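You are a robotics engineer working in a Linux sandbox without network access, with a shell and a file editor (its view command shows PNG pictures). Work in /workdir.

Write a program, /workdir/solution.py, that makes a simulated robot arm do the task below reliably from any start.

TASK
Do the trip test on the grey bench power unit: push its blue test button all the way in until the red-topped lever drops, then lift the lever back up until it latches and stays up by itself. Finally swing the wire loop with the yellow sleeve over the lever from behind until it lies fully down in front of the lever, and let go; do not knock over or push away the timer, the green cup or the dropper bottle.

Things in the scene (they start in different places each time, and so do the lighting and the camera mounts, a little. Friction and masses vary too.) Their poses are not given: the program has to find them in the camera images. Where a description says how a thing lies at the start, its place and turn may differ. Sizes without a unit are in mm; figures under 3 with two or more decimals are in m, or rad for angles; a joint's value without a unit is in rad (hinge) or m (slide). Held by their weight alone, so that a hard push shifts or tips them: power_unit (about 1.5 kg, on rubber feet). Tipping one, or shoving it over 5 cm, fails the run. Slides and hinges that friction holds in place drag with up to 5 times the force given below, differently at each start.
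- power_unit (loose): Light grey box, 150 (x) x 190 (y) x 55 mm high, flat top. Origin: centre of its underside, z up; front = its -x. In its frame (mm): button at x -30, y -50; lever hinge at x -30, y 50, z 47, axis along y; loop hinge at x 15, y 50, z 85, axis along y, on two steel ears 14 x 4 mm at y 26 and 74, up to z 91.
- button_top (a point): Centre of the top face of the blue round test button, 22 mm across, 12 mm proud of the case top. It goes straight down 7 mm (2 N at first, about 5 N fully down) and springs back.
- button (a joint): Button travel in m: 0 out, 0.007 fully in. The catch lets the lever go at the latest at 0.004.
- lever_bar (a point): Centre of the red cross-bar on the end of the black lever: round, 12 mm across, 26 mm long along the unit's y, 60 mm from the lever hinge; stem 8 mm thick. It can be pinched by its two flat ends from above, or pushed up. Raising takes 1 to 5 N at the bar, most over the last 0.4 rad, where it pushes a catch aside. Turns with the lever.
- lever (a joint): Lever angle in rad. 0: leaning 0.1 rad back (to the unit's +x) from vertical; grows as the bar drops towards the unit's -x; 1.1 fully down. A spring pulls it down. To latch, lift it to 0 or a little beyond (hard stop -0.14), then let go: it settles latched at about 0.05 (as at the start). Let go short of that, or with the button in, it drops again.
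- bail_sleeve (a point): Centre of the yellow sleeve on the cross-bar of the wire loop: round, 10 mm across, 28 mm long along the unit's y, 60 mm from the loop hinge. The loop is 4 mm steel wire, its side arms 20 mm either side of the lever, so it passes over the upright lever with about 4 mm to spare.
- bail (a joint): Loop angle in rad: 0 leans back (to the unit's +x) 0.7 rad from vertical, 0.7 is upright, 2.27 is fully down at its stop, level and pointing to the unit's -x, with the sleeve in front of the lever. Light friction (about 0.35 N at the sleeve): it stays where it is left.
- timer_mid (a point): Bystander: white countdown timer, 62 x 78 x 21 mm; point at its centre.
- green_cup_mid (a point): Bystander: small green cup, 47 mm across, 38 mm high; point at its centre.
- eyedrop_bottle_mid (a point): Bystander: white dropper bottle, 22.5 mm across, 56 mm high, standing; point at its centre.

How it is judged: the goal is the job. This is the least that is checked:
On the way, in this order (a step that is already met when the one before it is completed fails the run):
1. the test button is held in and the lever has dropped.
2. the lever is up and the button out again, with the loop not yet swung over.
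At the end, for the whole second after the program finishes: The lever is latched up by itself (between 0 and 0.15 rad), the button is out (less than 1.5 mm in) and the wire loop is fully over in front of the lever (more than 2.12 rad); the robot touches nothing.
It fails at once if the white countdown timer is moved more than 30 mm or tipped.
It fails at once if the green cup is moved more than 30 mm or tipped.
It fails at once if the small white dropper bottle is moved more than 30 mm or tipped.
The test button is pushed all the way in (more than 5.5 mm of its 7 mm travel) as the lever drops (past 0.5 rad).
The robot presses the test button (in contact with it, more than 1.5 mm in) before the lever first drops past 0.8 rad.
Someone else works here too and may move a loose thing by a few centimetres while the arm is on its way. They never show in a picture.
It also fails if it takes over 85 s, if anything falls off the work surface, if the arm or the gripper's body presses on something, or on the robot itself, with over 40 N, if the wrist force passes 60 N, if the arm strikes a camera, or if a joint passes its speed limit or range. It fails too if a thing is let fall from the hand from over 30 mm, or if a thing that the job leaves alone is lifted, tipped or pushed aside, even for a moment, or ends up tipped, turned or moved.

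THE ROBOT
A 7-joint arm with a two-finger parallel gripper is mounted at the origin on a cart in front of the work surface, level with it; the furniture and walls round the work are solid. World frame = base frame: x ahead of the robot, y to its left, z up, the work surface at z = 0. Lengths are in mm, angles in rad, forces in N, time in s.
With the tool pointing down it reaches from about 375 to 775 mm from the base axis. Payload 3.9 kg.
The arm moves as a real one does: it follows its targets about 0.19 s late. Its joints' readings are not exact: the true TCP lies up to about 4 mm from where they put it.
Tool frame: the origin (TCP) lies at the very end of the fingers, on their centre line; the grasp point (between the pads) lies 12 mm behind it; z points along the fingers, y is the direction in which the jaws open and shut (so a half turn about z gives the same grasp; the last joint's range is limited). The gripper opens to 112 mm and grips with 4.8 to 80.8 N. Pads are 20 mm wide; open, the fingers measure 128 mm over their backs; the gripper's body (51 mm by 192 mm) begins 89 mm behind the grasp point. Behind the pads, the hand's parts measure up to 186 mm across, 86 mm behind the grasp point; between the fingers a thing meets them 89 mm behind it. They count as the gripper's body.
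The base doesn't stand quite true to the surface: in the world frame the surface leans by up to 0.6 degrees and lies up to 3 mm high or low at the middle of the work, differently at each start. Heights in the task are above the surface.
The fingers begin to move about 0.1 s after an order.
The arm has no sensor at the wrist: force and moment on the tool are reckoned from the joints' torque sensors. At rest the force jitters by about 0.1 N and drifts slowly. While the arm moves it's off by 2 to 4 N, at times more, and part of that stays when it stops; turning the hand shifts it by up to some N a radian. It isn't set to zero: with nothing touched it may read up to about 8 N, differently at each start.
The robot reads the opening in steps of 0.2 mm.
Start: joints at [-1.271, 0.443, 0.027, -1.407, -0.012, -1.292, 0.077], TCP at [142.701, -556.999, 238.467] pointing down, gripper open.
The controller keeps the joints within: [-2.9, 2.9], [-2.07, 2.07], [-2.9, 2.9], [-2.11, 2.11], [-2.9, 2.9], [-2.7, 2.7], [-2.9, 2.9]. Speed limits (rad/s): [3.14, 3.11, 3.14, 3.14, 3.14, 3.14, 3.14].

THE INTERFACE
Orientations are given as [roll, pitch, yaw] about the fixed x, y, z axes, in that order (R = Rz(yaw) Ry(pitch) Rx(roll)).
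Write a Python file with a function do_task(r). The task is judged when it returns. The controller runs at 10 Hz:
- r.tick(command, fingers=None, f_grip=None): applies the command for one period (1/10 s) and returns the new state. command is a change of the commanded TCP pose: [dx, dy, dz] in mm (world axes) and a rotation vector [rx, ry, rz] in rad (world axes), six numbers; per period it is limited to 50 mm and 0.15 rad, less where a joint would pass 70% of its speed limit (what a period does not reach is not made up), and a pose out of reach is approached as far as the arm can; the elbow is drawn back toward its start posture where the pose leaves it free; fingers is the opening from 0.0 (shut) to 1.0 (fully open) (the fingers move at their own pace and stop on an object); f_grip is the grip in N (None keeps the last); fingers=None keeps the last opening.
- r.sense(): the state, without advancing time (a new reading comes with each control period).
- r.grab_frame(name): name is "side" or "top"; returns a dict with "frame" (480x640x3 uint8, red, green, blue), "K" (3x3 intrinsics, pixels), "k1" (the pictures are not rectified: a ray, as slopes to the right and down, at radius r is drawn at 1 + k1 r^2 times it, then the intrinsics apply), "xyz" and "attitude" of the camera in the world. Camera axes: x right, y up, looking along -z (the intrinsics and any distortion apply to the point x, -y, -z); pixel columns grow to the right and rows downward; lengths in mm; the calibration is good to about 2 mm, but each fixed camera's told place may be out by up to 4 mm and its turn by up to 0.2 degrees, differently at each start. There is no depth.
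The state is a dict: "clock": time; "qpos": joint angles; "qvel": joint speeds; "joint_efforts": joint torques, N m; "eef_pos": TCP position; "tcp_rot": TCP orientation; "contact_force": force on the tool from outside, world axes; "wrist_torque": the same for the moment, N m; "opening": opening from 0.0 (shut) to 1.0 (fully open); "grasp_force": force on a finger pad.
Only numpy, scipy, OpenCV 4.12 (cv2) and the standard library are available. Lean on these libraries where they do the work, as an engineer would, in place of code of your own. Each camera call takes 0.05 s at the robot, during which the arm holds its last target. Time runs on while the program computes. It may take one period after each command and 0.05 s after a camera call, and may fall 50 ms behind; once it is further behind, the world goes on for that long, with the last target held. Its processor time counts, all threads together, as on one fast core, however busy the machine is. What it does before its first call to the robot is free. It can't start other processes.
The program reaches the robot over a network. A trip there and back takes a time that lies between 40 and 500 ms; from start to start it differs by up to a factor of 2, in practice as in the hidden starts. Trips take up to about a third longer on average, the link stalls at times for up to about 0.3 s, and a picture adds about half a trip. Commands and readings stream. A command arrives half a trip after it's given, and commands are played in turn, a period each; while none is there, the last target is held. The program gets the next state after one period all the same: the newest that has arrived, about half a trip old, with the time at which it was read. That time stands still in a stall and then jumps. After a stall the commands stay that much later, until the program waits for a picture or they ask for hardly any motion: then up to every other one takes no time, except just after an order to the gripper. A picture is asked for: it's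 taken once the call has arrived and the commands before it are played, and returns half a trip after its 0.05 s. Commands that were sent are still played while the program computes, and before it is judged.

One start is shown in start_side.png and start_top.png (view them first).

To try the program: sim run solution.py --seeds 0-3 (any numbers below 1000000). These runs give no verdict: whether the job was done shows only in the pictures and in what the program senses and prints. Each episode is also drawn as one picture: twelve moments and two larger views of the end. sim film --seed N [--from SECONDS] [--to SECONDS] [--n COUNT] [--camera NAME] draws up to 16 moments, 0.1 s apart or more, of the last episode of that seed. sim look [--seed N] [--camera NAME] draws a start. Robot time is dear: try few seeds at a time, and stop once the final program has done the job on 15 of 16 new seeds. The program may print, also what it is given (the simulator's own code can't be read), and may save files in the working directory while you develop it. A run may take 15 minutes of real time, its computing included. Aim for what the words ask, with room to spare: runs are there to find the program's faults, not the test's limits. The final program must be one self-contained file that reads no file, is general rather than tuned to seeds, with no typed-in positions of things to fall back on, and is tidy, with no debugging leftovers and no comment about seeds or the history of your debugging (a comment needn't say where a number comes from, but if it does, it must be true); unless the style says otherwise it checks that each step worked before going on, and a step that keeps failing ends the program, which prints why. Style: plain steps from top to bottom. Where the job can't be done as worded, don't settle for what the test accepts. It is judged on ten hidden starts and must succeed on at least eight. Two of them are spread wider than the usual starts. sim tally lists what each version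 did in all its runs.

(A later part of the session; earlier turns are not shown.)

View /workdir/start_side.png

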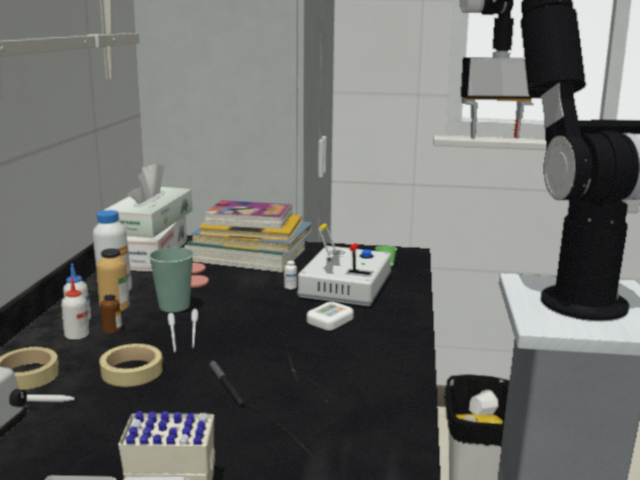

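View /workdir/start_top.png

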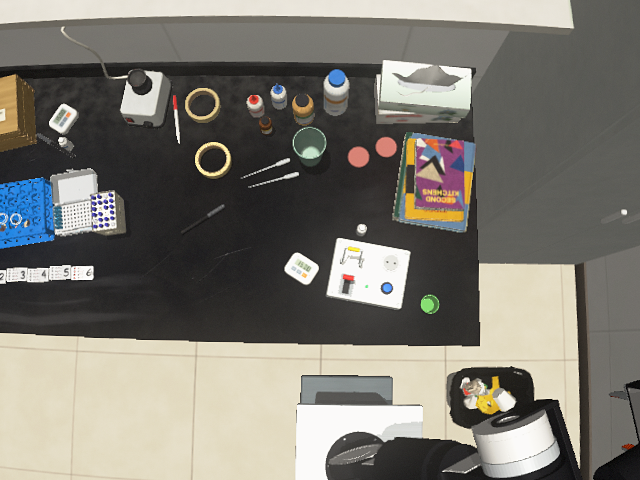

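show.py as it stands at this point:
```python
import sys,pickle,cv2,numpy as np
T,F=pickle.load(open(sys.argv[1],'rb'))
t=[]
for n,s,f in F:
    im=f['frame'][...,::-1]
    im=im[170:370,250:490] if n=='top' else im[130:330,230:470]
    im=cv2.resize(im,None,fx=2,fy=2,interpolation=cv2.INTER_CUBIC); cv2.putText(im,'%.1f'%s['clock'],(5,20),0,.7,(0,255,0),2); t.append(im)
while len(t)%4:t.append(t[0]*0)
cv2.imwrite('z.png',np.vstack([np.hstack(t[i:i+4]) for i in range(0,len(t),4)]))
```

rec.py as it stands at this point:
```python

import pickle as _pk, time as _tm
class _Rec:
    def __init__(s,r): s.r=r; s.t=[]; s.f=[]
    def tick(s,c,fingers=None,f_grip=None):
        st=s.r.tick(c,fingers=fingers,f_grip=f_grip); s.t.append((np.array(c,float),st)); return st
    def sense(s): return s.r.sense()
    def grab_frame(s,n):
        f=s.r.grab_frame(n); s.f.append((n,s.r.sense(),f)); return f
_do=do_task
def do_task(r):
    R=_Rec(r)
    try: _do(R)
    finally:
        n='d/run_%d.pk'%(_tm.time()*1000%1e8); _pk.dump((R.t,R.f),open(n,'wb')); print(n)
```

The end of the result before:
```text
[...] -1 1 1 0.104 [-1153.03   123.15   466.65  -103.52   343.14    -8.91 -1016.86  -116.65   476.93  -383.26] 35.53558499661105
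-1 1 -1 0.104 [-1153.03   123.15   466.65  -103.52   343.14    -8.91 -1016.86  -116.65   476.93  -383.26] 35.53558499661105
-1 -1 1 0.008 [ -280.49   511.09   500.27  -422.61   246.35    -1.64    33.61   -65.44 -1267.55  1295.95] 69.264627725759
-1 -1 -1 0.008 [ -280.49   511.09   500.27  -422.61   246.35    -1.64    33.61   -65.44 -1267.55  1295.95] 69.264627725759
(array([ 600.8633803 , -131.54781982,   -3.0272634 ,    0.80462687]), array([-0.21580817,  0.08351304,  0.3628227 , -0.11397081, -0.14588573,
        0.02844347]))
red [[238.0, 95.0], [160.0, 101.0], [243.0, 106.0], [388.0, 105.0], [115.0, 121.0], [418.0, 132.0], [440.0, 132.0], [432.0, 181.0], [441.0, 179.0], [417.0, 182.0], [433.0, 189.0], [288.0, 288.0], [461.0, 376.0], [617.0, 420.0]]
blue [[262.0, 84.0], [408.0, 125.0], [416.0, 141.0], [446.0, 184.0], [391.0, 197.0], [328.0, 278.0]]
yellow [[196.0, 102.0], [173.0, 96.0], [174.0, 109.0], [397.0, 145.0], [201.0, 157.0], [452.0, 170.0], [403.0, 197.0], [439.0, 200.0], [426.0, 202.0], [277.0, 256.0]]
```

```bash
cd /workdir; sim film --seed 0 --from 15.6 --to 17.1 --n 16 --camera side
```

```text
picture: /workdir/pics/part_0_0.png
```

View /workdir/pics/part_0_0.png

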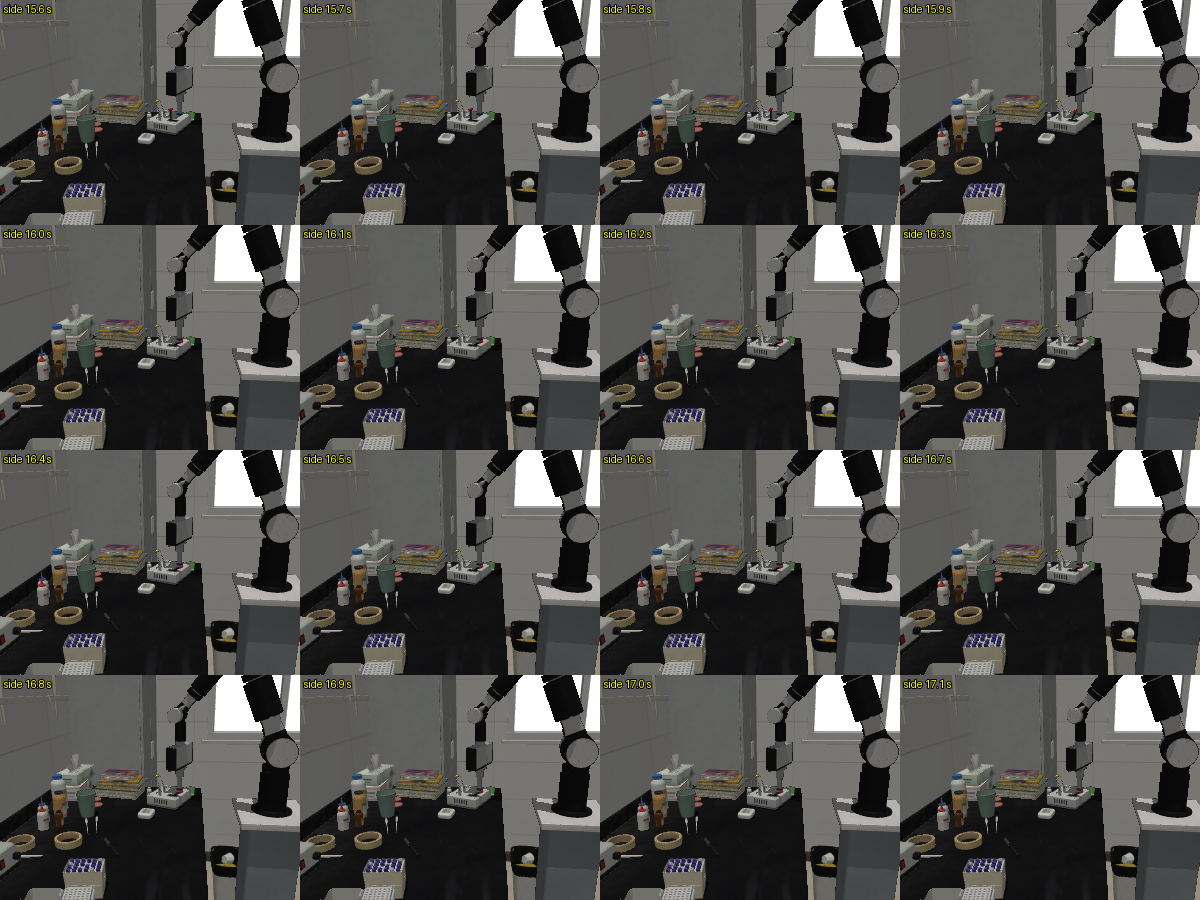

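```bash
cd /workdir; cat > solution.py <<'E'
"""Trip test on the bench power unit: press the button, re-latch the lever, swing the loop over.

All of it is done by pushing with the shut fingers. The top camera finds the unit, a touch on
its case gives the height, and the side camera watches the lever and the loop.
Lengths are in mm, angles in rad, forces in N. Points are in the unit's frame unless said otherwise.
"""
import itertools

import cv2
import numpy as np
from scipy.optimize import least_squares
from scipy.spatial.transform import Rotation

# The unit.
BUTTON = np.array([-30.0, -50.0, 67.0])
BUTTON_TRAVEL = 7.0
TOUCH_SPOT = np.array([-15.0, -10.0, 55.0])
BARE_CASE = np.array([[-60, -80, 55], [55, -82, 55], [-60, 0, 55], [55, 0, 55], [0, -10, 55]], float)
BAR_RADIUS, SLEEVE_RADIUS = 6.0, 5.0
LEVER_LATCHED, LEVER_DOWN = 0.05, 1.1
LEVER_PAST_CATCH = -0.06  # between the catch and the hard stop
LOOP_OVER = 1.5  # far enough past upright to be pushed from above
LOOP_DOWN = 2.27
HUES = {"red": (0, 9), "blue": (108, 10), "yellow": (28, 5)}  # OpenCV hue: middle, half width

# The robot.
HALF_FINGER = 10.0
SHOULDER = np.array([0.0, 0.0, 277.0])  # world frame
WRIST_TO_TCP = 351.0
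MIN_WRIST_REACH = 442.0  # from the shoulder; any closer and the elbow nears its limit
VIEW_POSE = np.array([400.0, -300.0, 240.0]), Rotation.from_euler("xyz", [np.pi, 0.0, -0.6])
CLEAR_HEIGHT = 180.0  # above every part of the unit
PERIOD = 0.1
FAST, NEAR, PUSH = 220.0, 70.0, 30.0  # mean speeds, mm/s
MAX_PUSH = 18.0
ATTEMPTS = 3
LAST_RETRY = 68.0  # s

X, Z = np.array([1.0, 0.0, 0.0]), np.array([0.0, 0.0, 1.0])


class StepFailed(Exception):
    """A check did not pass; the message says which."""


def bar_at(lever):
    """Centre of the red bar at a lever angle."""
    return np.array([-30 - 60 * np.sin(lever - 0.1), 50, 47 + 60 * np.cos(lever - 0.1)])


def sleeve_at(loop):
    """Centre of the yellow sleeve at a loop angle."""
    return np.array([15 - 60 * np.sin(loop - 0.7), 50, 85 + 60 * np.cos(loop - 0.7)])


# ---------------------------------------------------------------- seeing

def place(pose, point):
    """World position of a point of a unit standing at pose = (x, y, yaw)."""
    return Rotation.from_euler("z", pose[2]).apply(point) + [pose[0], pose[1], 0.0]


def project(view, point):
    """Pixel at which a world point is drawn."""
    x, y, z = Rotation.from_euler("xyz", view["attitude"]).inv().apply(point - view["xyz"])
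    slope = np.array([x, -y]) / -z
    return view["K"][:2, :2] @ (slope * (1 + view["k1"] * slope @ slope)) + view["K"][:2, 2]


def unproject(view, pixel, height):
    """World x, y of the point at the given height that is drawn at a pixel."""
    distortion = np.array([view["k1"], 0.0, 0.0, 0.0])
    right, down = cv2.undistortPoints(np.array([[pixel]]), view["K"], distortion).ravel()
    ray = Rotation.from_euler("xyz", view["attitude"]).apply([right, -down, -1.0])
    return (view["xyz"] + ray * (height - view["xyz"][2]) / ray[2])[:2]


def blobs(view, colour):
    """Centres of the small patches of a colour."""
    hue, saturation, _ = cv2.split(cv2.cvtColor(view["frame"], cv2.COLOR_RGB2HSV).astype(np.int16))
    chroma = np.ptp(view["frame"], axis=2).astype(float)
    middle, width = HUES[colour]
    mask = (abs((hue - middle + 90) % 180 - 90) <= width) & (saturation > 70) & (chroma > 40)
    count, labels, stats, _ = cv2.connectedComponentsWithStats(mask.astype(np.uint8))
    centres = []
    for label in range(1, count):
        left, top, w, h, area = stats[label]
        if 10 <= area <= 220:
            box = np.s_[top:top + h, left:left + w]
            m = cv2.moments((labels[box] == label) * (chroma[box] - 30))
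            centres.append(np.array([left + m["m10"] / m["m00"], top + m["m01"] / m["m00"]]))
    return centres


def blob_offset(view, colour, pixel):
    """Offset from a pixel to the nearest patch of a colour."""
    offsets = [centre - pixel for centre in blobs(view, colour)]
    return min(offsets, key=np.linalg.norm, default=np.full(2, np.inf))


def bar_rear_edge(view, pixel):
    """Column of the left edge of the red bar near a pixel of the side view.

    That is the bar's rear edge, which a finger pushing from the front does not hide.
    """
    left, top = np.round(pixel).astype(int) - [16, 11]
    patch = view["frame"][top:top + 23, left:left + 29].astype(float)
    redness = (patch[..., 0] - patch[..., 1:].mean(axis=2)).max(axis=0)
    half = redness.max() / 2
    first = np.argmax(redness > half)
    if half < 25 or first == 0:
        raise StepFailed("the lever's red bar is not where it should be")
    return left + first - (redness[first] - half) / (redness[first] - redness[first - 1])


def shows_case(view, pose):
    """Whether the top view shows bare light grey where a unit at this pose has it."""
    hsv = cv2.cvtColor(view["frame"], cv2.COLOR_RGB2HSV)
    pixels = np.round([project(view, point) for point in place(pose, BARE_CASE)]).astype(int)
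    columns, rows = np.clip(pixels, 0, [hsv.shape[1] - 1, hsv.shape[0] - 1]).T
    return np.sum((hsv[rows, columns, 1] < 50) & (hsv[rows, columns, 2] > 90)) >= len(BARE_CASE) - 1


def fit_unit(view):
    """Pose, lever angle and loop angle that best explain the coloured patches of a top view."""
    fits = []
    blues, reds, yellows = (blobs(view, colour) for colour in ("blue", "red", "yellow"))
    for blue, red, lever in itertools.product(blues, reds, (LEVER_LATCHED, LEVER_DOWN)):
        seen = unproject(view, red, bar_at(lever)[2]) - unproject(view, blue, BUTTON[2])
        model = (bar_at(lever) - BUTTON)[:2]
        if abs(np.linalg.norm(seen) - np.linalg.norm(model)) > 6:
            continue
        yaw = np.angle(complex(*seen) / complex(*model))
        pose = [*(unproject(view, blue, BUTTON[2]) - place([0, 0, yaw], BUTTON)[:2]), yaw]
        if not shows_case(view, pose):
            continue
        for yellow in yellows:
            if np.linalg.norm(yellow - red) > 70:
                continue

            def misfit(q):
                points = place(q, [BUTTON - Z, bar_at(lever), sleeve_at(q[3])])
                return np.ravel([project(view, p) for p in points] - np.array([blue, red, yellow]))

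            bounds = [-np.inf] * 3 + [-0.1], [np.inf] * 3 + [LOOP_DOWN]
            fit = least_squares(misfit, [*pose, 0.7], bounds=bounds, x_scale=[50, 50, 1, 1])
            fits.append((np.linalg.norm(fit.fun), fit.x[:3], lever, fit.x[3]))
    if not fits or min(fit[0] for fit in fits) > 2.0:
        raise StepFailed("the top camera does not show the power unit")
    return min(fits, key=lambda fit: fit[0])[1:]


class Unit:
    """What is known of the power unit, and how the hand is placed in its frame."""

    def __init__(self, r):
        self.r = r
        self.hand_error = np.zeros(3)  # where the arm reads the fingertip minus where it is

    def locate(self):
        """Find the unit from above, and line the side camera up with that on the red bar."""
        self.pose, self.lever, self.loop = fit_unit(self.r.grab_frame("top"))
        side = self.r.grab_frame("side")
        pixel = project(side, place(self.pose, bar_at(self.lever)))
        self.side_shift = blob_offset(side, "red", pixel)
        if np.linalg.norm(self.side_shift) > 9:
            raise StepFailed("the two cameras disagree on where the lever is")
        pixel = pixel + self.side_shift
        self.edge_shift = bar_rear_edge(side, pixel) - pixel[0]

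    def pixel(self, side, point):
        return project(side, place(self.pose, point)) + self.side_shift

    def expect(self, colour, point, otherwise):
        """Check that the side camera shows a coloured part at a point."""
        side = self.r.grab_frame("side")
        miss = np.linalg.norm(blob_offset(side, colour, self.pixel(side, point)))
        if miss > 2.0:
            raise StepFailed(f"{otherwise} ({miss:.1f} pixels off)")

    def pushed_lever_angle(self, roughly):
        """Angle of the lever while the finger is against it."""
        side = self.r.grab_frame("side")
        column = bar_rear_edge(side, self.pixel(side, bar_at(roughly))) - self.edge_shift
        return least_squares(lambda a: self.pixel(side, bar_at(a[0]))[0] - column, [roughly]).x[0]

    def tcp_for(self, point):
        """TCP reading that puts the fingertip at a point."""
        return place(self.pose, point + self.hand_error)

    def tip_from(self, tcp):
        """The point at which the fingertip is for a TCP reading."""
        turn = Rotation.from_euler("z", -self.pose[2])
        return turn.apply(tcp - [*self.pose[:2], 0.0]) - self.hand_error

    def hand_for(self, nearest):
        """Hand orientation for work that comes as near the robot as the given point.

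        The jaws lie along the unit's y, and the hand leans back no more than the elbow needs.
        Also returns the fingers' rear-facing and upward directions in the unit's frame.
        """
        for lean in np.arange(0.0, 0.4, 0.01):
            rear, up = Rotation.from_euler("y", lean).apply([X, Z])
            if np.linalg.norm(self.tcp_for(nearest + WRIST_TO_TCP * up) - SHOULDER) >= MIN_WRIST_REACH:
                return Rotation.from_euler("xyz", [np.pi, lean, self.pose[2]]), rear, up
        raise StepFailed("the unit stands too close to the robot")


# ---------------------------------------------------------------- moving

class Arm:
    """Moves of the shut hand, in the world frame."""

    def __init__(self, r):
        self.r = r
        self.state = r.sense()
        self.adopt_reading()

    def adopt_reading(self):
        self.pos = np.array(self.state["eef_pos"])
        self.rot = Rotation.from_euler("xyz", self.state["tcp_rot"])

    def tick(self, pos, rot):
        command = np.r_[pos - self.pos, (rot * self.rot.inv()).as_rotvec()]
        self.state = self.r.tick(command, fingers=0.0, f_grip=30.0)
        self.pos, self.rot = pos, rot

    def hold(self, ticks):
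        for _ in range(ticks):
            self.tick(self.pos, self.rot)

    def settle(self):
        """Wait until the readings show the arm at rest at its target."""
        calm = 0
        for _ in range(25):
            self.hold(1)
            gap = np.linalg.norm(self.state["eef_pos"] - self.pos)
            calm = calm + 1 if gap < 2.5 and np.abs(self.state["qvel"]).max() < 0.03 else 0
            if calm == 2:
                break
        self.adopt_reading()
        return gap

    def follow(self, points, speed, rot=None, guarded=True):
        """Go smoothly through the points and stop at the last one."""
        path = np.vstack([self.pos, *points])
        along = np.r_[0.0, np.cumsum(np.linalg.norm(np.diff(path, axis=0), axis=1))]
        start = self.rot
        turn = np.zeros(3) if rot is None else (rot * start.inv()).as_rotvec()
        ticks = int(np.ceil(max(along[-1] / speed, np.linalg.norm(turn) / 0.6, 0.3) / PERIOD))
        free_force = self.state["contact_force"]
        for share in 0.5 - 0.5 * np.cos(np.pi * np.arange(1, ticks + 1) / ticks):
            pos = np.array([np.interp(share * along[-1], along, axis) for axis in path.T])
            self.tick(pos, Rotation.from_rotvec(share * turn) * start)
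            if guarded and np.linalg.norm(self.state["contact_force"] - free_force) > MAX_PUSH:
                self.tick(np.array(self.state["eef_pos"]), self.rot)
                raise StepFailed("the fingers met something that does not give way")
        gap = self.settle()
        if guarded and gap > 4.0:
            raise StepFailed(f"the arm stopped {gap:.0f} mm short of its target")

    def rise(self):
        """Go straight up, clear of the unit."""
        self.follow([np.r_[self.pos[:2], max(self.pos[2], CLEAR_HEIGHT)]], FAST / 2, guarded=False)

    def feel_down(self, reach, force, free_force):
        """Creep down until something pushes back; return the TCP reading there.

        The target never leads the newest reading by much, which caps the force whatever the delay.
        """
        lowest = self.pos[2] - reach
        for _ in range(120):
            tcp = self.state["eef_pos"]
            if self.state["contact_force"][2] - free_force[2] > force:
                return tcp
            if tcp[2] < lowest:
                break
            step = np.clip(1.3 - (tcp[2] - self.pos[2]), 0.0, 0.5)
            self.tick(self.pos - step * Z, self.rot)
        raise StepFailed("the fingers felt nothing firm where they should")


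# ---------------------------------------------------------------- the steps

def survey(arm, unit):
    """Take the arm out of the top camera's way and find the unit."""
    arm.follow([VIEW_POSE[0]], FAST, VIEW_POSE[1], guarded=False)
    unit.locate()


def go_above(arm, unit, point, hand):
    """Travel at a clear height to above a point, and check that the unit has stayed put."""
    arm.follow([unit.tcp_for(np.r_[point[:2], CLEAR_HEIGHT])], FAST, hand)
    unit.expect("red", bar_at(unit.lever), "the unit has been moved")


def press_button(arm, unit):
    """Push the button fully in, so that the lever drops."""
    bottom = BUTTON - BUTTON_TRAVEL * Z
    hand, _, _ = unit.hand_for(bottom - 8 * Z)

    # Touch the case beside the button to learn the height.
    go_above(arm, unit, TOUCH_SPOT, hand)
    arm.follow([unit.tcp_for(TOUCH_SPOT + 25 * Z)], FAST / 2)
    unit.expect("red", bar_at(unit.lever), "the unit has been moved")
    arm.follow([unit.tcp_for(TOUCH_SPOT + 10 * Z)], PUSH)
    touch = arm.feel_down(22.0, 8.0, arm.state["contact_force"])
    unit.hand_error[2] += unit.tip_from(touch)[2] - TOUCH_SPOT[2]

    # The lever falls at once when the catch lets go, so the button goes home in one brisk stroke.
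    ready = BUTTON + 9 * Z
    arm.follow(unit.tcp_for(np.array([TOUCH_SPOT + 24 * Z, ready])), NEAR, guarded=False)
    unit.expect("red", bar_at(unit.lever), "the unit has been moved")
    free_force = arm.state["contact_force"]
    arm.tick(unit.tcp_for(bottom - 0.7 * Z), arm.rot)
    arm.settle()
    depth = BUTTON[2] - unit.tip_from(arm.feel_down(3.0, 8.0, free_force))[2]
    arm.hold(3)
    arm.rise()

    if abs(depth - BUTTON_TRAVEL) > 2.0:
        raise StepFailed(f"the finger stopped {depth:.1f} mm below the button's top")
    unit.expect("red", bar_at(LEVER_DOWN), "the lever has not dropped")
    unit.lever = LEVER_DOWN


def latch_lever(arm, unit):
    """Push the red bar up its arc from the front, past the catch, and let go."""
    if unit.lever == LEVER_LATCHED:
        return
    standoff = BAR_RADIUS + HALF_FINGER
    hand, rear, up = unit.hand_for(bar_at(LEVER_DOWN) - 36 * X - 34 * Z)

    def against(lever, depth):
        """Fingertip position with the finger against the bar, reaching `depth` below its centre."""
        return bar_at(lever) - standoff * rear - depth * up

    def learn_from_bar(lever):
        """The finger is against the bar at this angle: correct where it was thought to be."""
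        gap = (bar_at(lever) - unit.tip_from(arm.pos)) @ rear - standoff
        unit.hand_error[0] -= gap / rear[0]

    # Meet the bar with a stroke as steep as its arc, as a level push would jam on it.
    # If the bar is not seen to move, make the next stroke further in.
    stroke = np.array([15.0, 0.0, 26.0])
    start = against(LEVER_DOWN, 34.0) - 10 * X
    go_above(arm, unit, start - 8 * X, hand)
    arm.follow(unit.tcp_for(np.array([start - 8 * X + 20 * Z, start])), NEAR)
    for _ in range(4):
        arm.follow([unit.tcp_for(start + stroke)], PUSH)
        lever = unit.pushed_lever_angle(LEVER_DOWN - 0.15)
        if lever < LEVER_DOWN - 0.08:
            break
        start = start + (stroke @ rear - 4.0) * X
        arm.follow([unit.tcp_for(start)], NEAR)
    else:
        raise StepFailed("the finger did not meet the lever")
    learn_from_bar(lever)

    # Follow the arc most of the way, look again, and go on past the catch.
    depth = (bar_at(lever) - unit.tip_from(arm.pos)) @ up
    arc = zip(np.linspace(lever, 0.3, 12), np.linspace(depth, 6.0, 12))
    arm.follow([unit.tcp_for(against(*step)) for step in arc], PUSH)
    lever = unit.pushed_lever_angle(0.3)
    if abs(lever - 0.3) > 0.12:
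        raise StepFailed("the lever did not follow the finger")
    learn_from_bar(lever)
    arm.follow([unit.tcp_for(against(a, 6.0)) for a in np.linspace(lever, LEVER_PAST_CATCH, 6)], PUSH * 0.7)
    arm.hold(2)

    arm.follow([unit.tcp_for(against(LEVER_PAST_CATCH, 6.0) - 16 * X)], PUSH)
    arm.rise()
    unit.expect("red", bar_at(LEVER_LATCHED), "the lever has not stayed up")
    unit.lever = LEVER_LATCHED


def swing_loop(arm, unit):
    """Push the sleeve over the top from behind, then down to its stop from above."""
    if unit.lever != LEVER_LATCHED:
        raise StepFailed("the lever is not up")
    hand, rear, up = unit.hand_for(sleeve_at(LOOP_DOWN) - HALF_FINGER * X)

    def behind(loop):
        """Fingertip position with the finger against the back of the sleeve."""
        depth = np.interp(loop, [0.0, 0.7], [11.0, 6.0])
        return sleeve_at(loop) + (SLEEVE_RADIUS + HALF_FINGER) * rear - depth * up

    def on_top(loop):
        """Fingertip position with its rear edge on the sleeve, which keeps it clear of the lever."""
        overlap = np.interp(loop, [LOOP_OVER, 1.9], [7.0, 3.5])
        return sleeve_at(loop) + SLEEVE_RADIUS * up - (HALF_FINGER - overlap) * rear

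    if unit.loop < LOOP_OVER:
        start = behind(unit.loop) + 9 * X - 3 * Z
        go_above(arm, unit, start, hand)
        arm.follow([unit.tcp_for(start)], NEAR)
        arm.follow([unit.tcp_for(behind(a)) for a in np.linspace(unit.loop, LOOP_OVER, 20)], PUSH)
        over = [behind(LOOP_OVER) + 3 * X + 19 * Z, on_top(LOOP_OVER) + 8 * Z]
        arm.follow(unit.tcp_for(np.array(over)), NEAR / 2)
    else:
        go_above(arm, unit, on_top(LOOP_OVER), hand)
        arm.follow([unit.tcp_for(on_top(LOOP_OVER) + 8 * Z)], NEAR)

    free_force = arm.state["contact_force"]
    arm.follow([unit.tcp_for(on_top(a)) for a in np.linspace(LOOP_OVER, LOOP_DOWN - 0.06, 12)], PUSH * 0.8)
    arm.feel_down(9.0, 6.0, free_force)
    arm.follow([unit.tcp_for(on_top(LOOP_DOWN) + 12 * Z - 5 * X)], NEAR, guarded=False)
    arm.rise()

    unit.expect("yellow", sleeve_at(LOOP_DOWN), "the loop is not fully down")
    unit.expect("red", bar_at(LEVER_LATCHED), "the lever is no longer up")


def do_task(r):
    arm, unit = Arm(r), Unit(r)
    located = False
    for step in (press_button, latch_lever, swing_loop):
        for attempt in range(1, ATTEMPTS + 1):
            try:
                if not located:
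                    survey(arm, unit)
                    located = True
                step(arm, unit)
                break
            except StepFailed as why:
                print(f"{step.__name__}, attempt {attempt}: {why}")
                located = False
                arm.rise()
                if attempt == ATTEMPTS or arm.state["clock"] > LAST_RETRY:
                    print(f"Giving up on {step.__name__}: {why}")
                    return
    print("Done: the lever tripped and is latched again, and the loop is down.")
E
cat > rec.py <<'E'

import pickle as _pk, time as _tm
class _Rec:
    def __init__(s,r): s.r=r; s.t=[]; s.f=[]
    def tick(s,c,fingers=None,f_grip=None):
        st=s.r.tick(c,fingers=fingers,f_grip=f_grip); s.t.append((np.array(c,float),st)); return st
    def sense(s): return s.r.sense()
    def grab_frame(s,n):
        f=s.r.grab_frame(n); s.f.append((n,s.r.sense(),f)); return f
_R=None; _U=None; _log=[]
def _wrap(o,n,fmt):
    f=getattr(o,n) if o else globals()[n]
    def g(*a,**k):
        v=f(*a,**k); _log.append(fmt(v,*a)); return v
    g.__name__=n
    setattr(o,n,g) if o else globals().__setitem__(n,g)
def _r(x,n=1): return np.round(x,n).tolist()
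def _loc(v,u):
    global _U; _U=u
    return 'loc %s lev %s loop %.2f shift %s\n'%(_r(u.pose,2),u.lever,u.loop,_r(u.side_shift))
_wrap(Unit,'locate',_loc)
_wrap(Unit,'pushed_lever_angle',lambda v,u,a:'lev=%.3f'%v)
_wrap(Unit,'hand_for',lambda v,u,a:'lean=%.2f'%v[2][0])
_wrap(None,'blob_offset',lambda v,*a:a[1][0]+str(_r(v)))
_wrap(Arm,'feel_down',lambda v,a,*b:'feel z=%.1f'%_U.tip_from(v)[2])
for _n in('press_button','latch_lever','swing_loop'):
    _wrap(None,_n,lambda v,a,u:'| t=%.1f err=%s\n'%(a.state['clock'],_r(u.hand_error)))
_do=do_task
def do_task(r):
    R=_Rec(r)
    try: _do(R)
    finally:
        print(' '.join(_log)); print('min q4',min(s['qpos'][3] for _,s in R.t))
        n='d/run_%d.pk'%(_tm.time()*1000%1e8); _pk.dump((R.t,R.f,_U and (_U.pose,_U.hand_error)),open(n,'wb')); print(n)
E
sed -i 's/^T,F=/T,F,*_=/' show.py
python3 -c "
from solution import *
import pickle,glob,time
v=pickle.load(open(sorted(glob.glob('d/cap*pk'))[0],'rb'))[0]
for s in range(12):
    v['frame']=cv2.imread(f'd/top_{s}.png')[...,::-1].copy();t=time.time();print(s,fit_unit(v),time.time()-t)
" && cat solution.py rec.py > t.py && sim run t.py --seeds 0-1
```

```text
0 (array([ 4.25508664e+02, -7.82003178e+01, -3.98618192e-01]), 0.05, np.float64(0.283687290419456)) 0.07539224624633789
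1 (array([ 5.67379972e+02,  1.00403914e+02, -5.33201009e-02]), 0.05, np.float64(0.019536784063149452)) 0.0736379623413086
2 (array([5.06766788e+02, 3.21157142e+01, 3.96604413e-02]), 0.05, np.float64(0.35003907726133154)) 0.07681584358215332
3 (array([4.75256577e+02, 1.00053016e+02, 3.04390584e-01]), 0.05, np.float64(0.11683979578202365)) 0.07900857925415039
4 (array([ 4.67796092e+02,  7.45609522e+01, -2.69687170e-01]), 0.05, np.float64(0.31946392583295824)) 0.0616304874420166
5 (array([5.80391357e+02, 6.55110783e+01, 4.76153246e-02]), 0.05, np.float64(0.15910530967698225)) 0.07082962989807129
6 (array([ 5.57861880e+02,  9.96894287e+01, -1.74182125e-03]), 0.05, np.float64(0.046949401361334984)) 0.06816792488098145
7 (array([ 4.93976240e+02,  7.62131240e+01, -2.24691237e-01]), 0.05, np.float64(0.3361225042274018)) 0.07069015502929688
8 (array([ 4.67705666e+02,  4.93787090e+01, -2.44937051e-01]), 0.05, np.float64(0.09309374815917668)) 0.07427263259887695
9 (array([ 4.74456495e+02, -1.70820624e+01,  1.90581337e-01]), 0.05, np.float64(0.11839401942782714)) 0.07241225242614746
10 (array([4.40804417e+02, 1.36769428e+02, 2.95104255e-01]), 0.05, np.float64(0.08705985943526895)) 0.06908416748046875
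11 (array([ 4.86983509e+02,  2.54866779e+01, -3.54504426e-01]), 0.05, np.float64(0.21080829488849648)) 0.06548428535461426
seed 0: ran (47.08 s, 0.07 s of it while the program computed)
  peaks (forces smoothed over 0.04 s; joint_speed as a share of its limit): {'wrist_N': 24.81, 'joint_speed': 0.17}
  printed:
    Done: the lever tripped and is latched again, and the loop is down.
    r[1.6, 1.6] loc [459.17, -62.17, -0.38] lev 0.05 loop 0.30 shift [1.6, 1.6]
     lean=0.00 r[-0.1, 0.1] r[0.3, 0.5] feel z=58.3 r[0.0, -0.0] feel z=59.7 r[0.1, -0.6] | t=18.4 err=[0.0, 0.0, 3.3]
     lean=0.18 r[-0.1, 0.2] lev=0.911 lev=0.318 r[-0.2, 0.7] | t=31.2 err=[-3.4, 0.0, 3.3]
     lean=0.00 r[-0.0, -0.0] feel z=89.8 y[0.4, 0.2] r[-0.3, 0.7] | t=45.2 err=[-3.4, 0.0, 3.3]
    
    min q4 -2.0336831167558165
    d/run_21992125.pk
seed 1: ran (50.46 s, 0.08 s of it while the program computed)
  peaks (forces smoothed over 0.04 s; joint_speed as a share of its limit): {'wrist_N': 11.68, 'joint_speed': 0.29}
  printed:
    Done: the lever tripped and is latched again, and the loop is down.
    r[-0.6, -2.4] loc [567.37, 100.4, -0.05] lev 0.05 loop 0.02 shift [-0.6, -2.4]
     lean=0.00 r[-0.1, 0.9] r[-0.2, 1.4] feel z=56.5 r[-0.1, 0.8] feel z=60.1 r[-0.4, 1.2] | t=19.1 err=[0.0, 0.0, 1.5]
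     lean=0.00 r[-0.1, 0.3] lev=1.041 lev=0.795 lev=0.298 r[-1.4, -0.3] | t=33.8 err=[3.7, 0.0, 1.5]
     lean=0.00 r[-1.4, -0.2] feel z=89.5 y[-1.0, -0.5] r[-1.2, -0.2] | t=48.7 err=[3.7, 0.0, 1.5]
    
    min q4 -1.88819052437156
    d/run_21994244.pk
seed 0 drawn, picture: /workdir/pics/film_5_0.png
seed 1 drawn, picture: /workdir/pics/film_5_1.png
2 run
```

```bash
cd /workdir; cat > show.py <<'E'
import sys,pickle,cv2,numpy as np
from solution import *
import subprocess
t=[]
for p in sys.argv[1:]:
  T,F,(pose,e)=pickle.load(open(p,'rb'))
  for n,s,f in F:
    if n=='top':continue
    u,v=project(f,place(pose,np.array([-20,50,90.]))).round().astype(int)
    im=f['frame'][v-45:v+45,u-55:u+55,::-1]
    im=cv2.resize(im,None,fx=3,fy=3,interpolation=cv2.INTER_CUBIC); cv2.putText(im,'%.1f'%s['clock'],(5,20),0,.7,(0,255,0),2); t.append(im)
while len(t)%6:t.append(t[0]*0)
cv2.imwrite('z.png',np.vstack([np.hstack(t[i:i+6]) for i in range(0,len(t),6)]))
E
cat > plot.py <<'E'
import sys,pickle,cv2,numpy as np
from solution import *
rows=[]
for p in sys.argv[1:]:
    T,F,(pose,e)=pickle.load(open(p,'rb'))
    R=Rotation.from_euler('z',-pose[2])
    t=np.array([s['clock'] for _,s in T]);f=R.apply([s['contact_force'] for _,s in T]);f-=np.median(f,0)
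    P=R.apply(np.array([s['eef_pos'] for _,s in T])-[*pose[:2],0])-e
    im=np.full((420,1800,3),255,'u1');k=1780/t[-1]
    for y in range(-10,26,5): cv2.line(im,(0,300-10*y),(1800,300-10*y),(220,)*3);cv2.putText(im,str(y),(0,300-10*y),0,.4,(0,0,0))
    for x in range(0,int(t[-1]),2): cv2.putText(im,str(x),(int(x*k),415),0,.4,(0,0,0))
    for y,c in ((300-10*f[:,0],(0,0,255)),(300-10*f[:,1],(0,170,0)),(300-10*f[:,2],(255,0,0)),(200-P[:,2],(90,90,90)),(100-P[:,0]*.7,(200,100,200))):
        cv2.polylines(im,[np.c_[t*k,y].astype('i4')],False,c,1,cv2.LINE_AA)
    rows.append(im)
cv2.imwrite('p.png',np.vstack(rows))
E
python3 show.py d/run_21992125.pk d/run_21994244.pk; python3 plot.py d/run_21992125.pk d/run_21994244.pk
```

View /workdir/z.png

View /workdir/p.png

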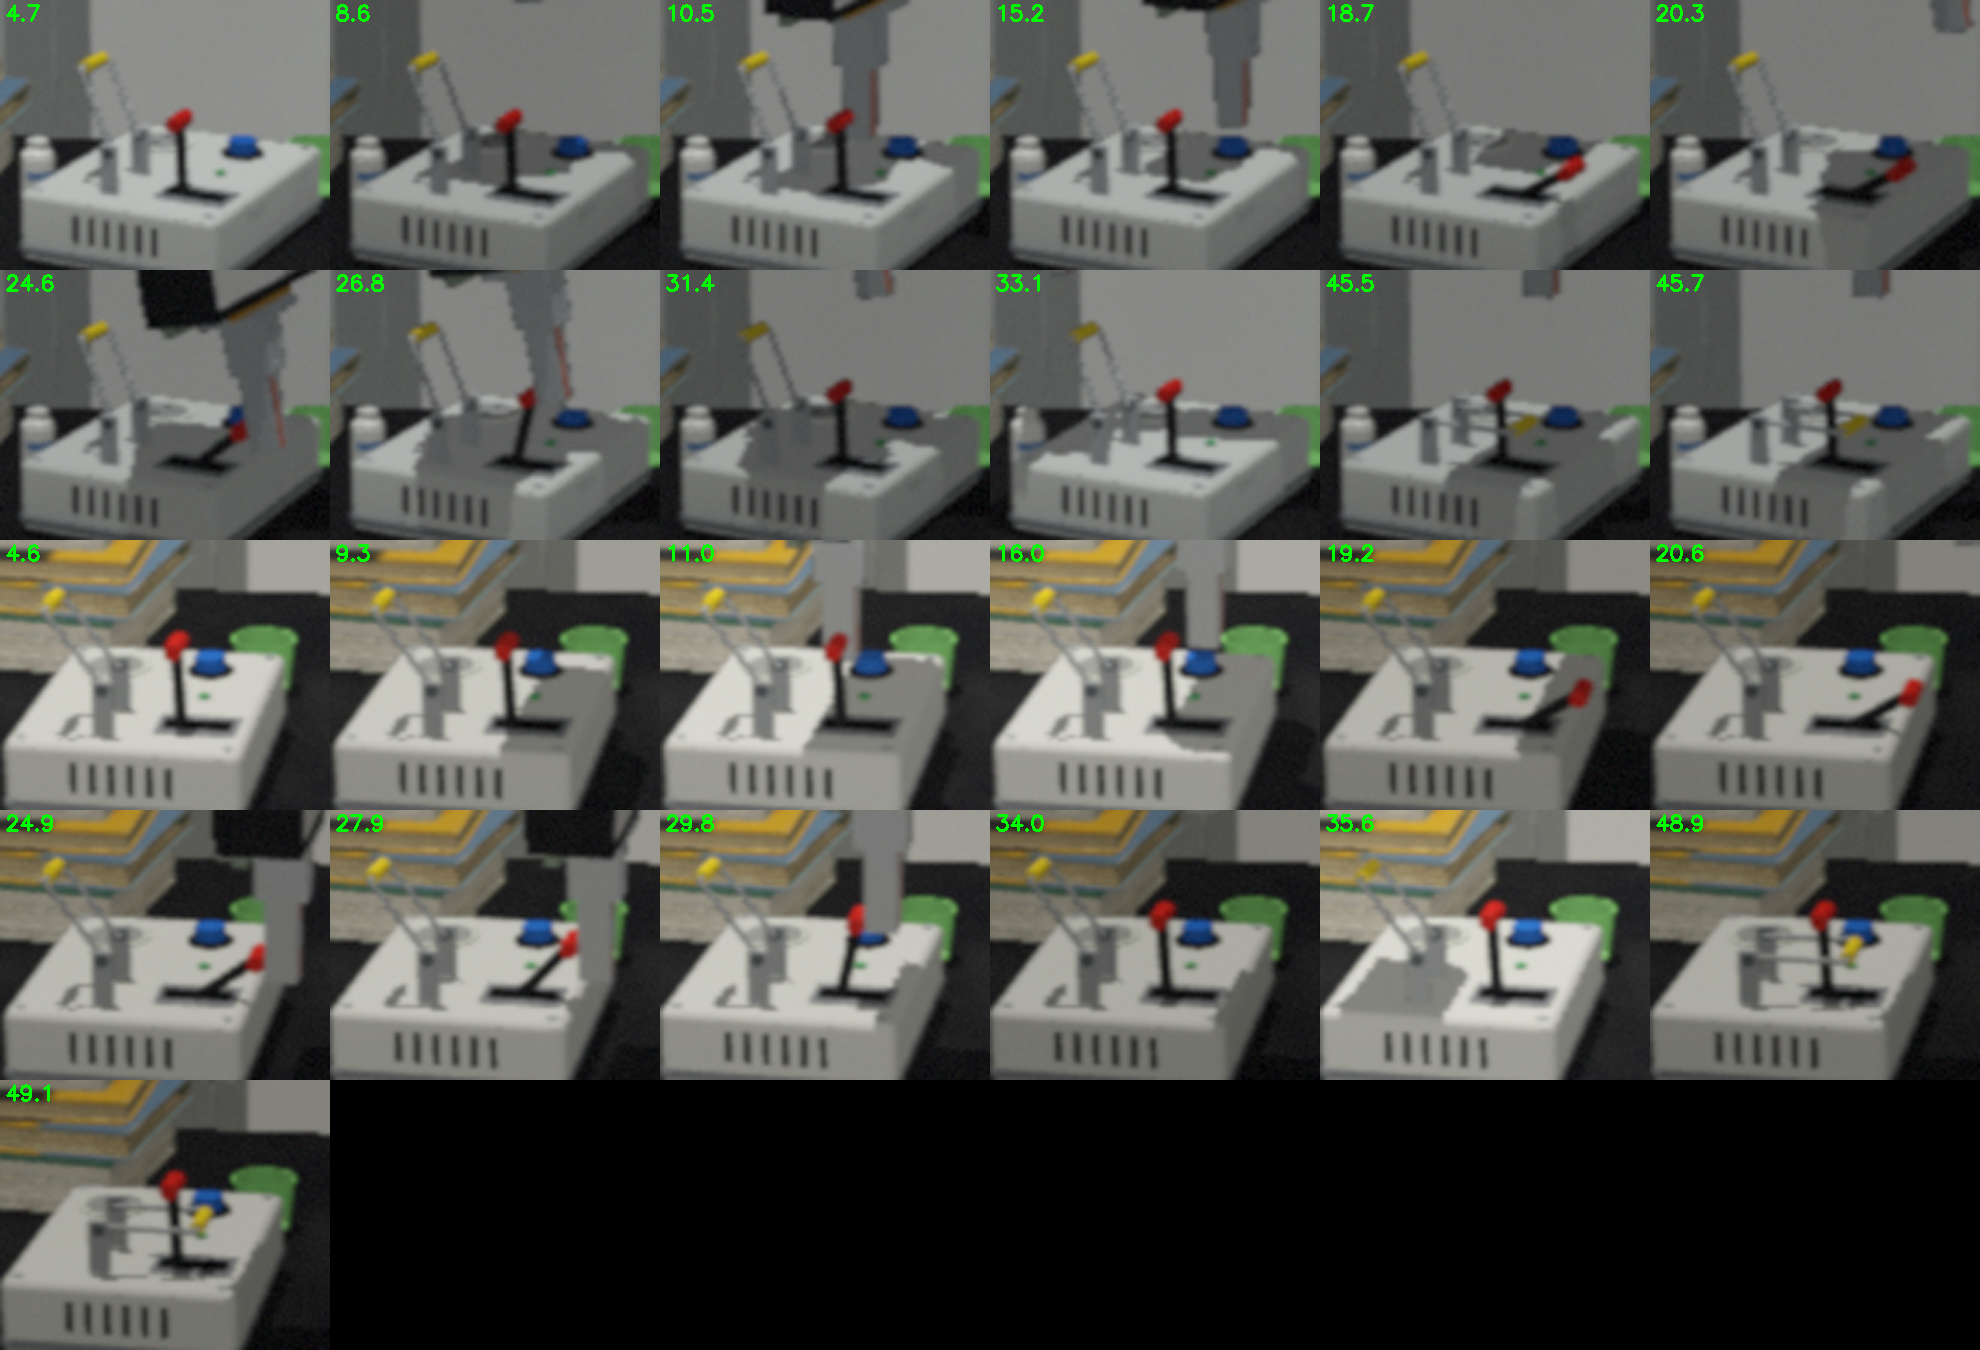

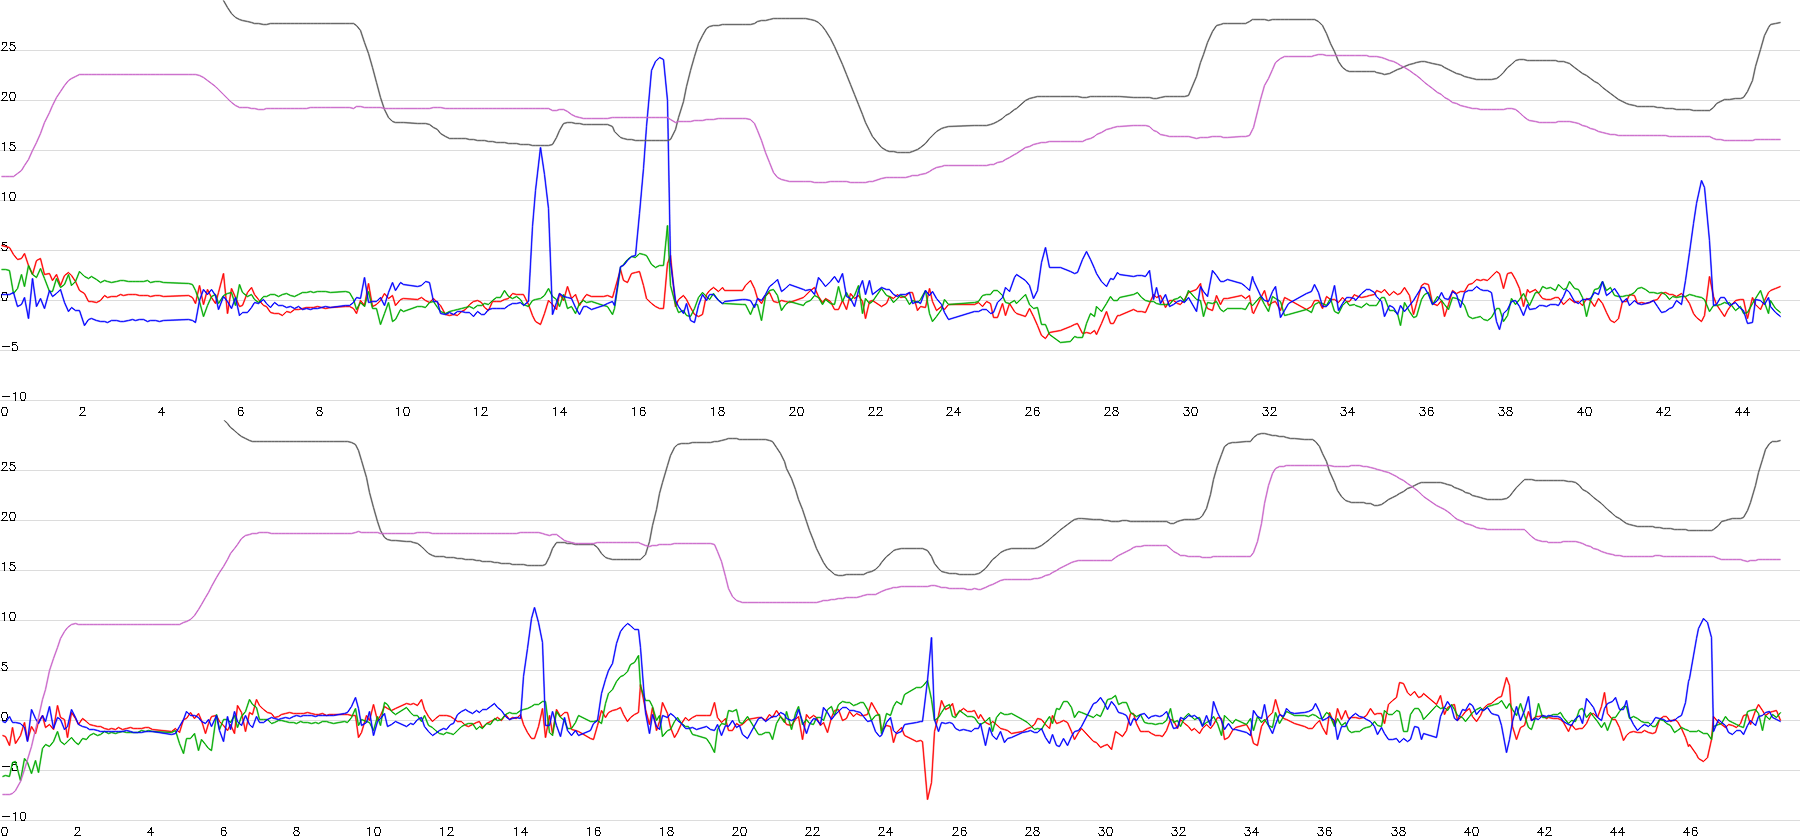

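```bash
cd /workdir; cat > an.py <<'E'
import sys,pickle,cv2,numpy as np
from solution import *
np.set_printoptions(precision=1,suppress=True,linewidth=200)
for p in sys.argv[1:]:
    T,F,(pose,e)=pickle.load(open(p,'rb'))
    i=[i for i,(c,s) in enumerate(T) if -19<c[2]<-15 and abs(T[i-1][0][2])<1][0]
    for c,s in T[i:i+12]: print('%.2f depth %.1f'%(s['clock'],67-s['eef_pos'][2]+e[2]),s['contact_force']-T[i][1]['contact_force'],round(c[2],1))
    S=[f for n,s,f in F if n=='side']
    for cap in (999,60,35):
      o=[]
      for f in S:
        hsv=cv2.cvtColor(f['frame'],cv2.COLOR_RGB2HSV).astype(int);ch=np.ptp(f['frame'],axis=2).astype(float)
        px=project(f,place(pose,bar_at(.05)));u,v=px.round().astype(int)
        m=(abs((hsv[...,0]+90)%180-90)<=9)&(hsv[...,1]>70)&(ch>30)
        n,l,st,c=cv2.connectedComponentsWithStats(m.astype('u1'));k=np.argmin(np.linalg.norm(c-px,axis=1)+100*(st[:,4]<10))
        y,x=np.nonzero(l==k);d=np.average([x,y],axis=1,weights=np.minimum(ch[y,x]-30,cap))-px
        if np.linalg.norm(d)<5:o.append(d)
      print(cap,(np.array(o)-o[0]).ravel())
    u,v=project(f,place(pose,sleeve_at(2.27))).round().astype(int);print(ch[v-4:v+6,u-4:u+7].astype(int),hsv[v+1,u-4:u+7,0])
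E
python3 an.py d/run_21992125.pk d/run_21994244.pk
```

```text
15.31 depth -8.7 [0. 0. 0.] -16.4
15.43 depth -8.7 [ 0.1 -0.1  0.2] 0.0
15.53 depth -6.2 [-0.4 -0.9  0.4] 0.0
15.60 depth -1.7 [ 0.5 -0.6 -0. ] 0.0
15.73 depth 4.4 [3.9 2.5 3.9] 0.0
15.82 depth 5.8 [3.  3.1 4. ] 0.0
15.92 depth 6.5 [3.  3.8 4.5] 0.0
16.03 depth 7.0 [3.9 3.7 4.9] -0.5
16.13 depth 7.2 [4.  3.6 5.1] -0.5
16.23 depth 7.3 [4.3 3.9 9.2] -0.5
16.32 depth 7.4 [ 2.9  4.3 13.7] 0.0
16.40 depth 7.4 [ 1.7  4.7 17.9] 0.0
999 [ 0.   0.  -0.1  0.1  0.3  0.5 -0.  -0.  -0.3  0.7 -0.  -0.  -0.2  0.6 -0.3  0.7]
60 [ 0.   0.  -0.1  0.1  0.3  0.4 -0.  -0.  -0.2  0.5 -0.  -0.  -0.1  0.5 -0.2  0.5]
35 [ 0.   0.  -0.1  0.1  0.3  0.4  0.  -0.  -0.1  0.5 -0.  -0.  -0.1  0.4 -0.1  0.4]
[[ 4  4  4  4  4  4  4  4  4  4  4]
 [ 3  4  4  3  4  3  4  5  6  5  4]
 [ 1  2  2  1  3  3  7 11 13  9  4]
 [ 3  3  2  3  6 16 30 39 38 27 10]
 [ 2  4  4  7 15 39 67 77 79 60 31]
 [ 4  6 14 27 43 64 83 91 84 67 38]
 [ 7 19 42 66 80 82 90 83 71 49 24]
 [16 33 49 66 79 87 77 67 45 21  7]
 [ 7 12 21 40 66 70 54 32 16  5  2]
 [ 1  4 18 46 55 41 21 10  3  3  2]] [45 35 32 27 24 25 26 26 26 26 24]
16.13 depth -8.8 [0. 0. 0.] -16.6
16.23 depth -8.6 [-0.1 -0.   0.7] 0.0
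16.33 depth -5.4 [1.3 0.  1. ] 0.0
16.43 depth 0.8 [ 2.8 -0.3  3.6] 0.0
16.54 depth 4.5 [2.2 1.7 5. ] 0.0
16.64 depth 5.9 [2.8 2.7 6. ] 0.0
16.74 depth 6.5 [3.  3.1 6.7] 0.0
16.84 depth 6.9 [3.2 3.8 8.7] -0.5
16.95 depth 6.9 [3.4 4.3 9.8] 0.0
17.04 depth 7.0 [ 2.7  4.4 10.3] 0.0
17.14 depth 7.0 [ 2.   4.9 10.7] 0.0
17.24 depth 6.9 [ 2.4  5.5 10.4] 2.4
999 [ 0.   0.  -0.1  0.9 -0.2  1.4 -0.1  0.8 -1.5 -0.2 -1.4 -0.2 -1.2 -0.2 -1.2 -0.2]
60 [ 0.   0.  -0.   0.5 -0.1  1.  -0.   0.5 -1.5 -0.2 -1.4 -0.2 -1.2 -0.1 -1.2 -0.1]
35 [ 0.   0.   0.   0.4 -0.1  0.9  0.   0.4 -1.5 -0.2 -1.4 -0.2 -1.2 -0.1 -1.2 -0.1]
[[ 32  90 138 163 157 134  78  17  19  17   2]
 [ 57 126 160 163 149 118  64  18   7   6   5]
 [ 64 124 155 151 127  72  29  10   9   8   9]
 [ 72 116 138 134  92  41  17   9   8   9   8]
 [ 67  79  92 100  60  24  11   9   8   8   9]
 [ 35  32  48  67  38  17   9   9   9   9   9]
 [ 11  15  43  55  26  12  10   8   8   9   8]
 [  8  18  46  53  31  14   8   8   9   9   9]
 [ 10  16  26  28  20  12   9   9   8   8   9]
 [  9   9  11  12  10   9   8   9   9   8   8]] [25 24 24 25 24 26 30 27 27 27 27]
```

```bash
cd /workdir; python3 - <<'E'
s=open('solution.py').read()
def rep(a,b):
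    global s
    assert s.count(a)==1,a
    s=s.replace(a,b)
rep("(chroma > 40)","(chroma > 30)")
rep("""            m = cv2.moments((labels[box] == label) * (chroma[box] - 30))
""","""            weight = np.minimum(chroma[box] - 25, 40)  # capped, so that shadows hardly shift the centre
            m = cv2.moments((labels[box] == label) * weight)
""")
rep("if miss > 2.0:","if miss > 2.3:")
rep("""            self.hold(1)
            gap = np.linalg.norm(self.state["eef_pos"] - self.pos)
            calm = calm + 1 if gap < 2.5 and np.abs(self.state["qvel"]).max() < 0.03 else 0
            if calm == 2:
                break
""","""            before = self.state
            self.hold(1)
            gap = np.linalg.norm(self.state["eef_pos"] - self.pos)
            elapsed = self.state["clock"] - before["clock"]
            if elapsed > 0:
                speed = np.linalg.norm(self.state["eef_pos"] - before["eef_pos"]) / elapsed
                calm = calm + 1 if gap < 2.5 and speed < 8.0 else 0
            if calm == 2:
                break
""")
rep("""    ready = BUTTON + 9 * Z
    arm.follow(unit.tcp_for(np.array([TOUCH_SPOT + 24 * Z, ready])), NEAR, guarded=False)
""","""    # The stroke aims past the stop for a moment, or the arm would crawl over the last part.
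    arm.follow(unit.tcp_for(np.array([TOUCH_SPOT + 22 * Z, BUTTON + 6 * Z])), NEAR, guarded=False)
""")
rep("""    arm.tick(unit.tcp_for(bottom - 0.7 * Z), arm.rot)
    arm.settle()
    depth = BUTTON[2] - unit.tip_from(arm.feel_down(3.0, 8.0, free_force))[2]
    arm.hold(3)
    arm.rise()
""","""    for beyond in (2.5, 2.5, 0.7):
        arm.tick(unit.tcp_for(bottom - beyond * Z), arm.rot)
    arm.settle()
    depth = BUTTON[2] - unit.tip_from(arm.feel_down(3.0, 8.0, free_force))[2]
    arm.follow([unit.tcp_for(BUTTON + 6 * Z)], PUSH, guarded=False)
    arm.rise()
""")
rep("""        return bar_at(lever) - standoff * rear - depth * up
""","""        return bar_at(lever) - standoff * rear - depth * up - 3 * Y  # off centre, to hide less of the bar
""")
rep("X, Z = np.array([1.0, 0.0, 0.0]), np.array([0.0, 0.0, 1.0])","X, Y, Z = np.eye(3)")
rep("""        start = start + (stroke @ rear - 4.0) * X
        arm.follow([unit.tcp_for(start)], NEAR)
""","""        way_back = [start + stroke - 6 * X, start]
        start = start + (stroke @ rear - 4.5) * X
        arm.follow(unit.tcp_for(np.array([*way_back, start])), NEAR)
""")
open('solution.py','w').write(s)
E
cat solution.py rec.py > t.py && sim run t.py --seeds 2-5
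```

```text
seed 2: ran (46.69 s, 0.07 s of it while the program computed)
  peaks (forces smoothed over 0.04 s; joint_speed as a share of its limit): {'wrist_N': 18.39, 'joint_speed': 0.18}
  printed:
    Done: the lever tripped and is latched again, and the loop is down.
    r[-0.9, 3.2] loc [518.69, 37.51, 0.03] lev 0.05 loop 0.33 shift [-0.9, 3.2]
     lean=0.00 r[0.1, 0.2] r[0.3, 0.7] feel z=55.5 r[-0.2, 0.5] feel z=59.6 r[0.4, 1.0] | t=17.7 err=[0.0, 0.0, 0.5]
     lean=0.05 r[0.4, 0.9] lev=0.893 lev=0.302 r[-0.1, 0.2] | t=30.2 err=[-1.7, 0.0, 0.5]
     lean=0.00 r[0.0, 0.0] feel z=89.9 y[0.5, -0.3] r[-0.0, 0.0] | t=45.0 err=[-1.7, 0.0, 0.5]
    
    min q4 -2.0305346232665755
    d/run_22097166.pk
seed 3: ran (50.13 s, 0.07 s of it while the program computed)
  peaks (forces smoothed over 0.04 s; joint_speed as a share of its limit): {'wrist_N': 15.35, 'joint_speed': 0.17}
  printed:
    Done: the lever tripped and is latched again, and the loop is down.
    r[-0.2, -1.0] loc [484.68, 108.2, 0.32] lev 0.05 loop 0.09 shift [-0.2, -1.0]
     lean=0.00 r[-0.0, 0.6] r[-0.0, 0.5] feel z=53.5 r[0.4, 0.5] feel z=59.8 r[0.3, 1.1] | t=18.0 err=[0.0, 0.0, -1.5]
     lean=0.15 r[0.3, 1.7] lev=1.084 lev=0.921 lev=0.292 r[-0.0, 0.6] | t=33.3 err=[2.4, 0.0, -1.5]
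     lean=0.00 r[-0.0, 0.6] feel z=89.2 y[-0.3, 0.4] r[0.0, 0.7] | t=48.4 err=[2.4, 0.0, -1.5]
    
    min q4 -2.0322511058644785
    d/run_22098676.pk
seed 4: ran (44.41 s, 0.07 s of it while the program computed)
  peaks (forces smoothed over 0.04 s; joint_speed as a share of its limit): {'wrist_N': 19.91, 'joint_speed': 0.22}
  printed:
    Done: the lever tripped and is latched again, and the loop is down.
    r[-3.2, -1.1] loc [504.06, 72.26, -0.28] lev 0.05 loop 0.32 shift [-3.2, -1.1]
     lean=0.00 r[-0.1, 0.4] r[-0.2, 0.7] feel z=59.9 r[-0.1, 0.1] feel z=60.0 r[-0.3, 0.1] | t=15.6 err=[0.0, 0.0, 4.9]
     lean=0.00 r[-0.4, 0.4] lev=1.005 lev=0.320 r[-0.0, 0.1] | t=28.3 err=[3.3, 0.0, 4.9]
     lean=0.00 r[-0.2, 0.6] feel z=89.3 y[0.4, 0.2] r[-0.1, 0.1] | t=42.7 err=[3.3, 0.0, 4.9]
    
    min q4 -2.013436066315367
    d/run_22099079.pk
seed 5: ran (47.69 s, 0.07 s of it while the program computed)
  peaks (forces smoothed over 0.04 s; joint_speed as a share of its limit): {'wrist_N': 14.14, 'joint_speed': 0.3}
  printed:
    Done: the lever tripped and is latched again, and the loop is down.
    r[-0.6, -0.6] loc [603.28, 68.64, 0.05] lev 0.05 loop 0.13 shift [-0.6, -0.6]
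     lean=0.00 r[-0.0, 0.1] r[-0.2, 0.7] feel z=55.6 r[-0.2, 0.7] feel z=59.6 r[-0.5, 0.8] | t=17.7 err=[0.0, 0.0, 0.6]
     lean=0.00 r[-0.5, 0.9] lev=0.985 lev=0.309 r[-0.2, 0.4] | t=30.4 err=[1.9, 0.0, 0.6]
     lean=0.00 r[-0.1, 0.1] feel z=89.9 y[-0.1, -0.4] r[-0.2, 0.4] | t=45.9 err=[1.9, 0.0, 0.6]
    
    min q4 -1.8416288565923158
    d/run_22098591.pk
seed 2 drawn, picture: /workdir/pics/film_9_2.png
seed 3 drawn, picture: /workdir/pics/film_9_3.png
seed 4 drawn, picture: /workdir/pics/film_9_4.png
seed 5 drawn, picture: /workdir/pics/film_9_5.png
4 run
```

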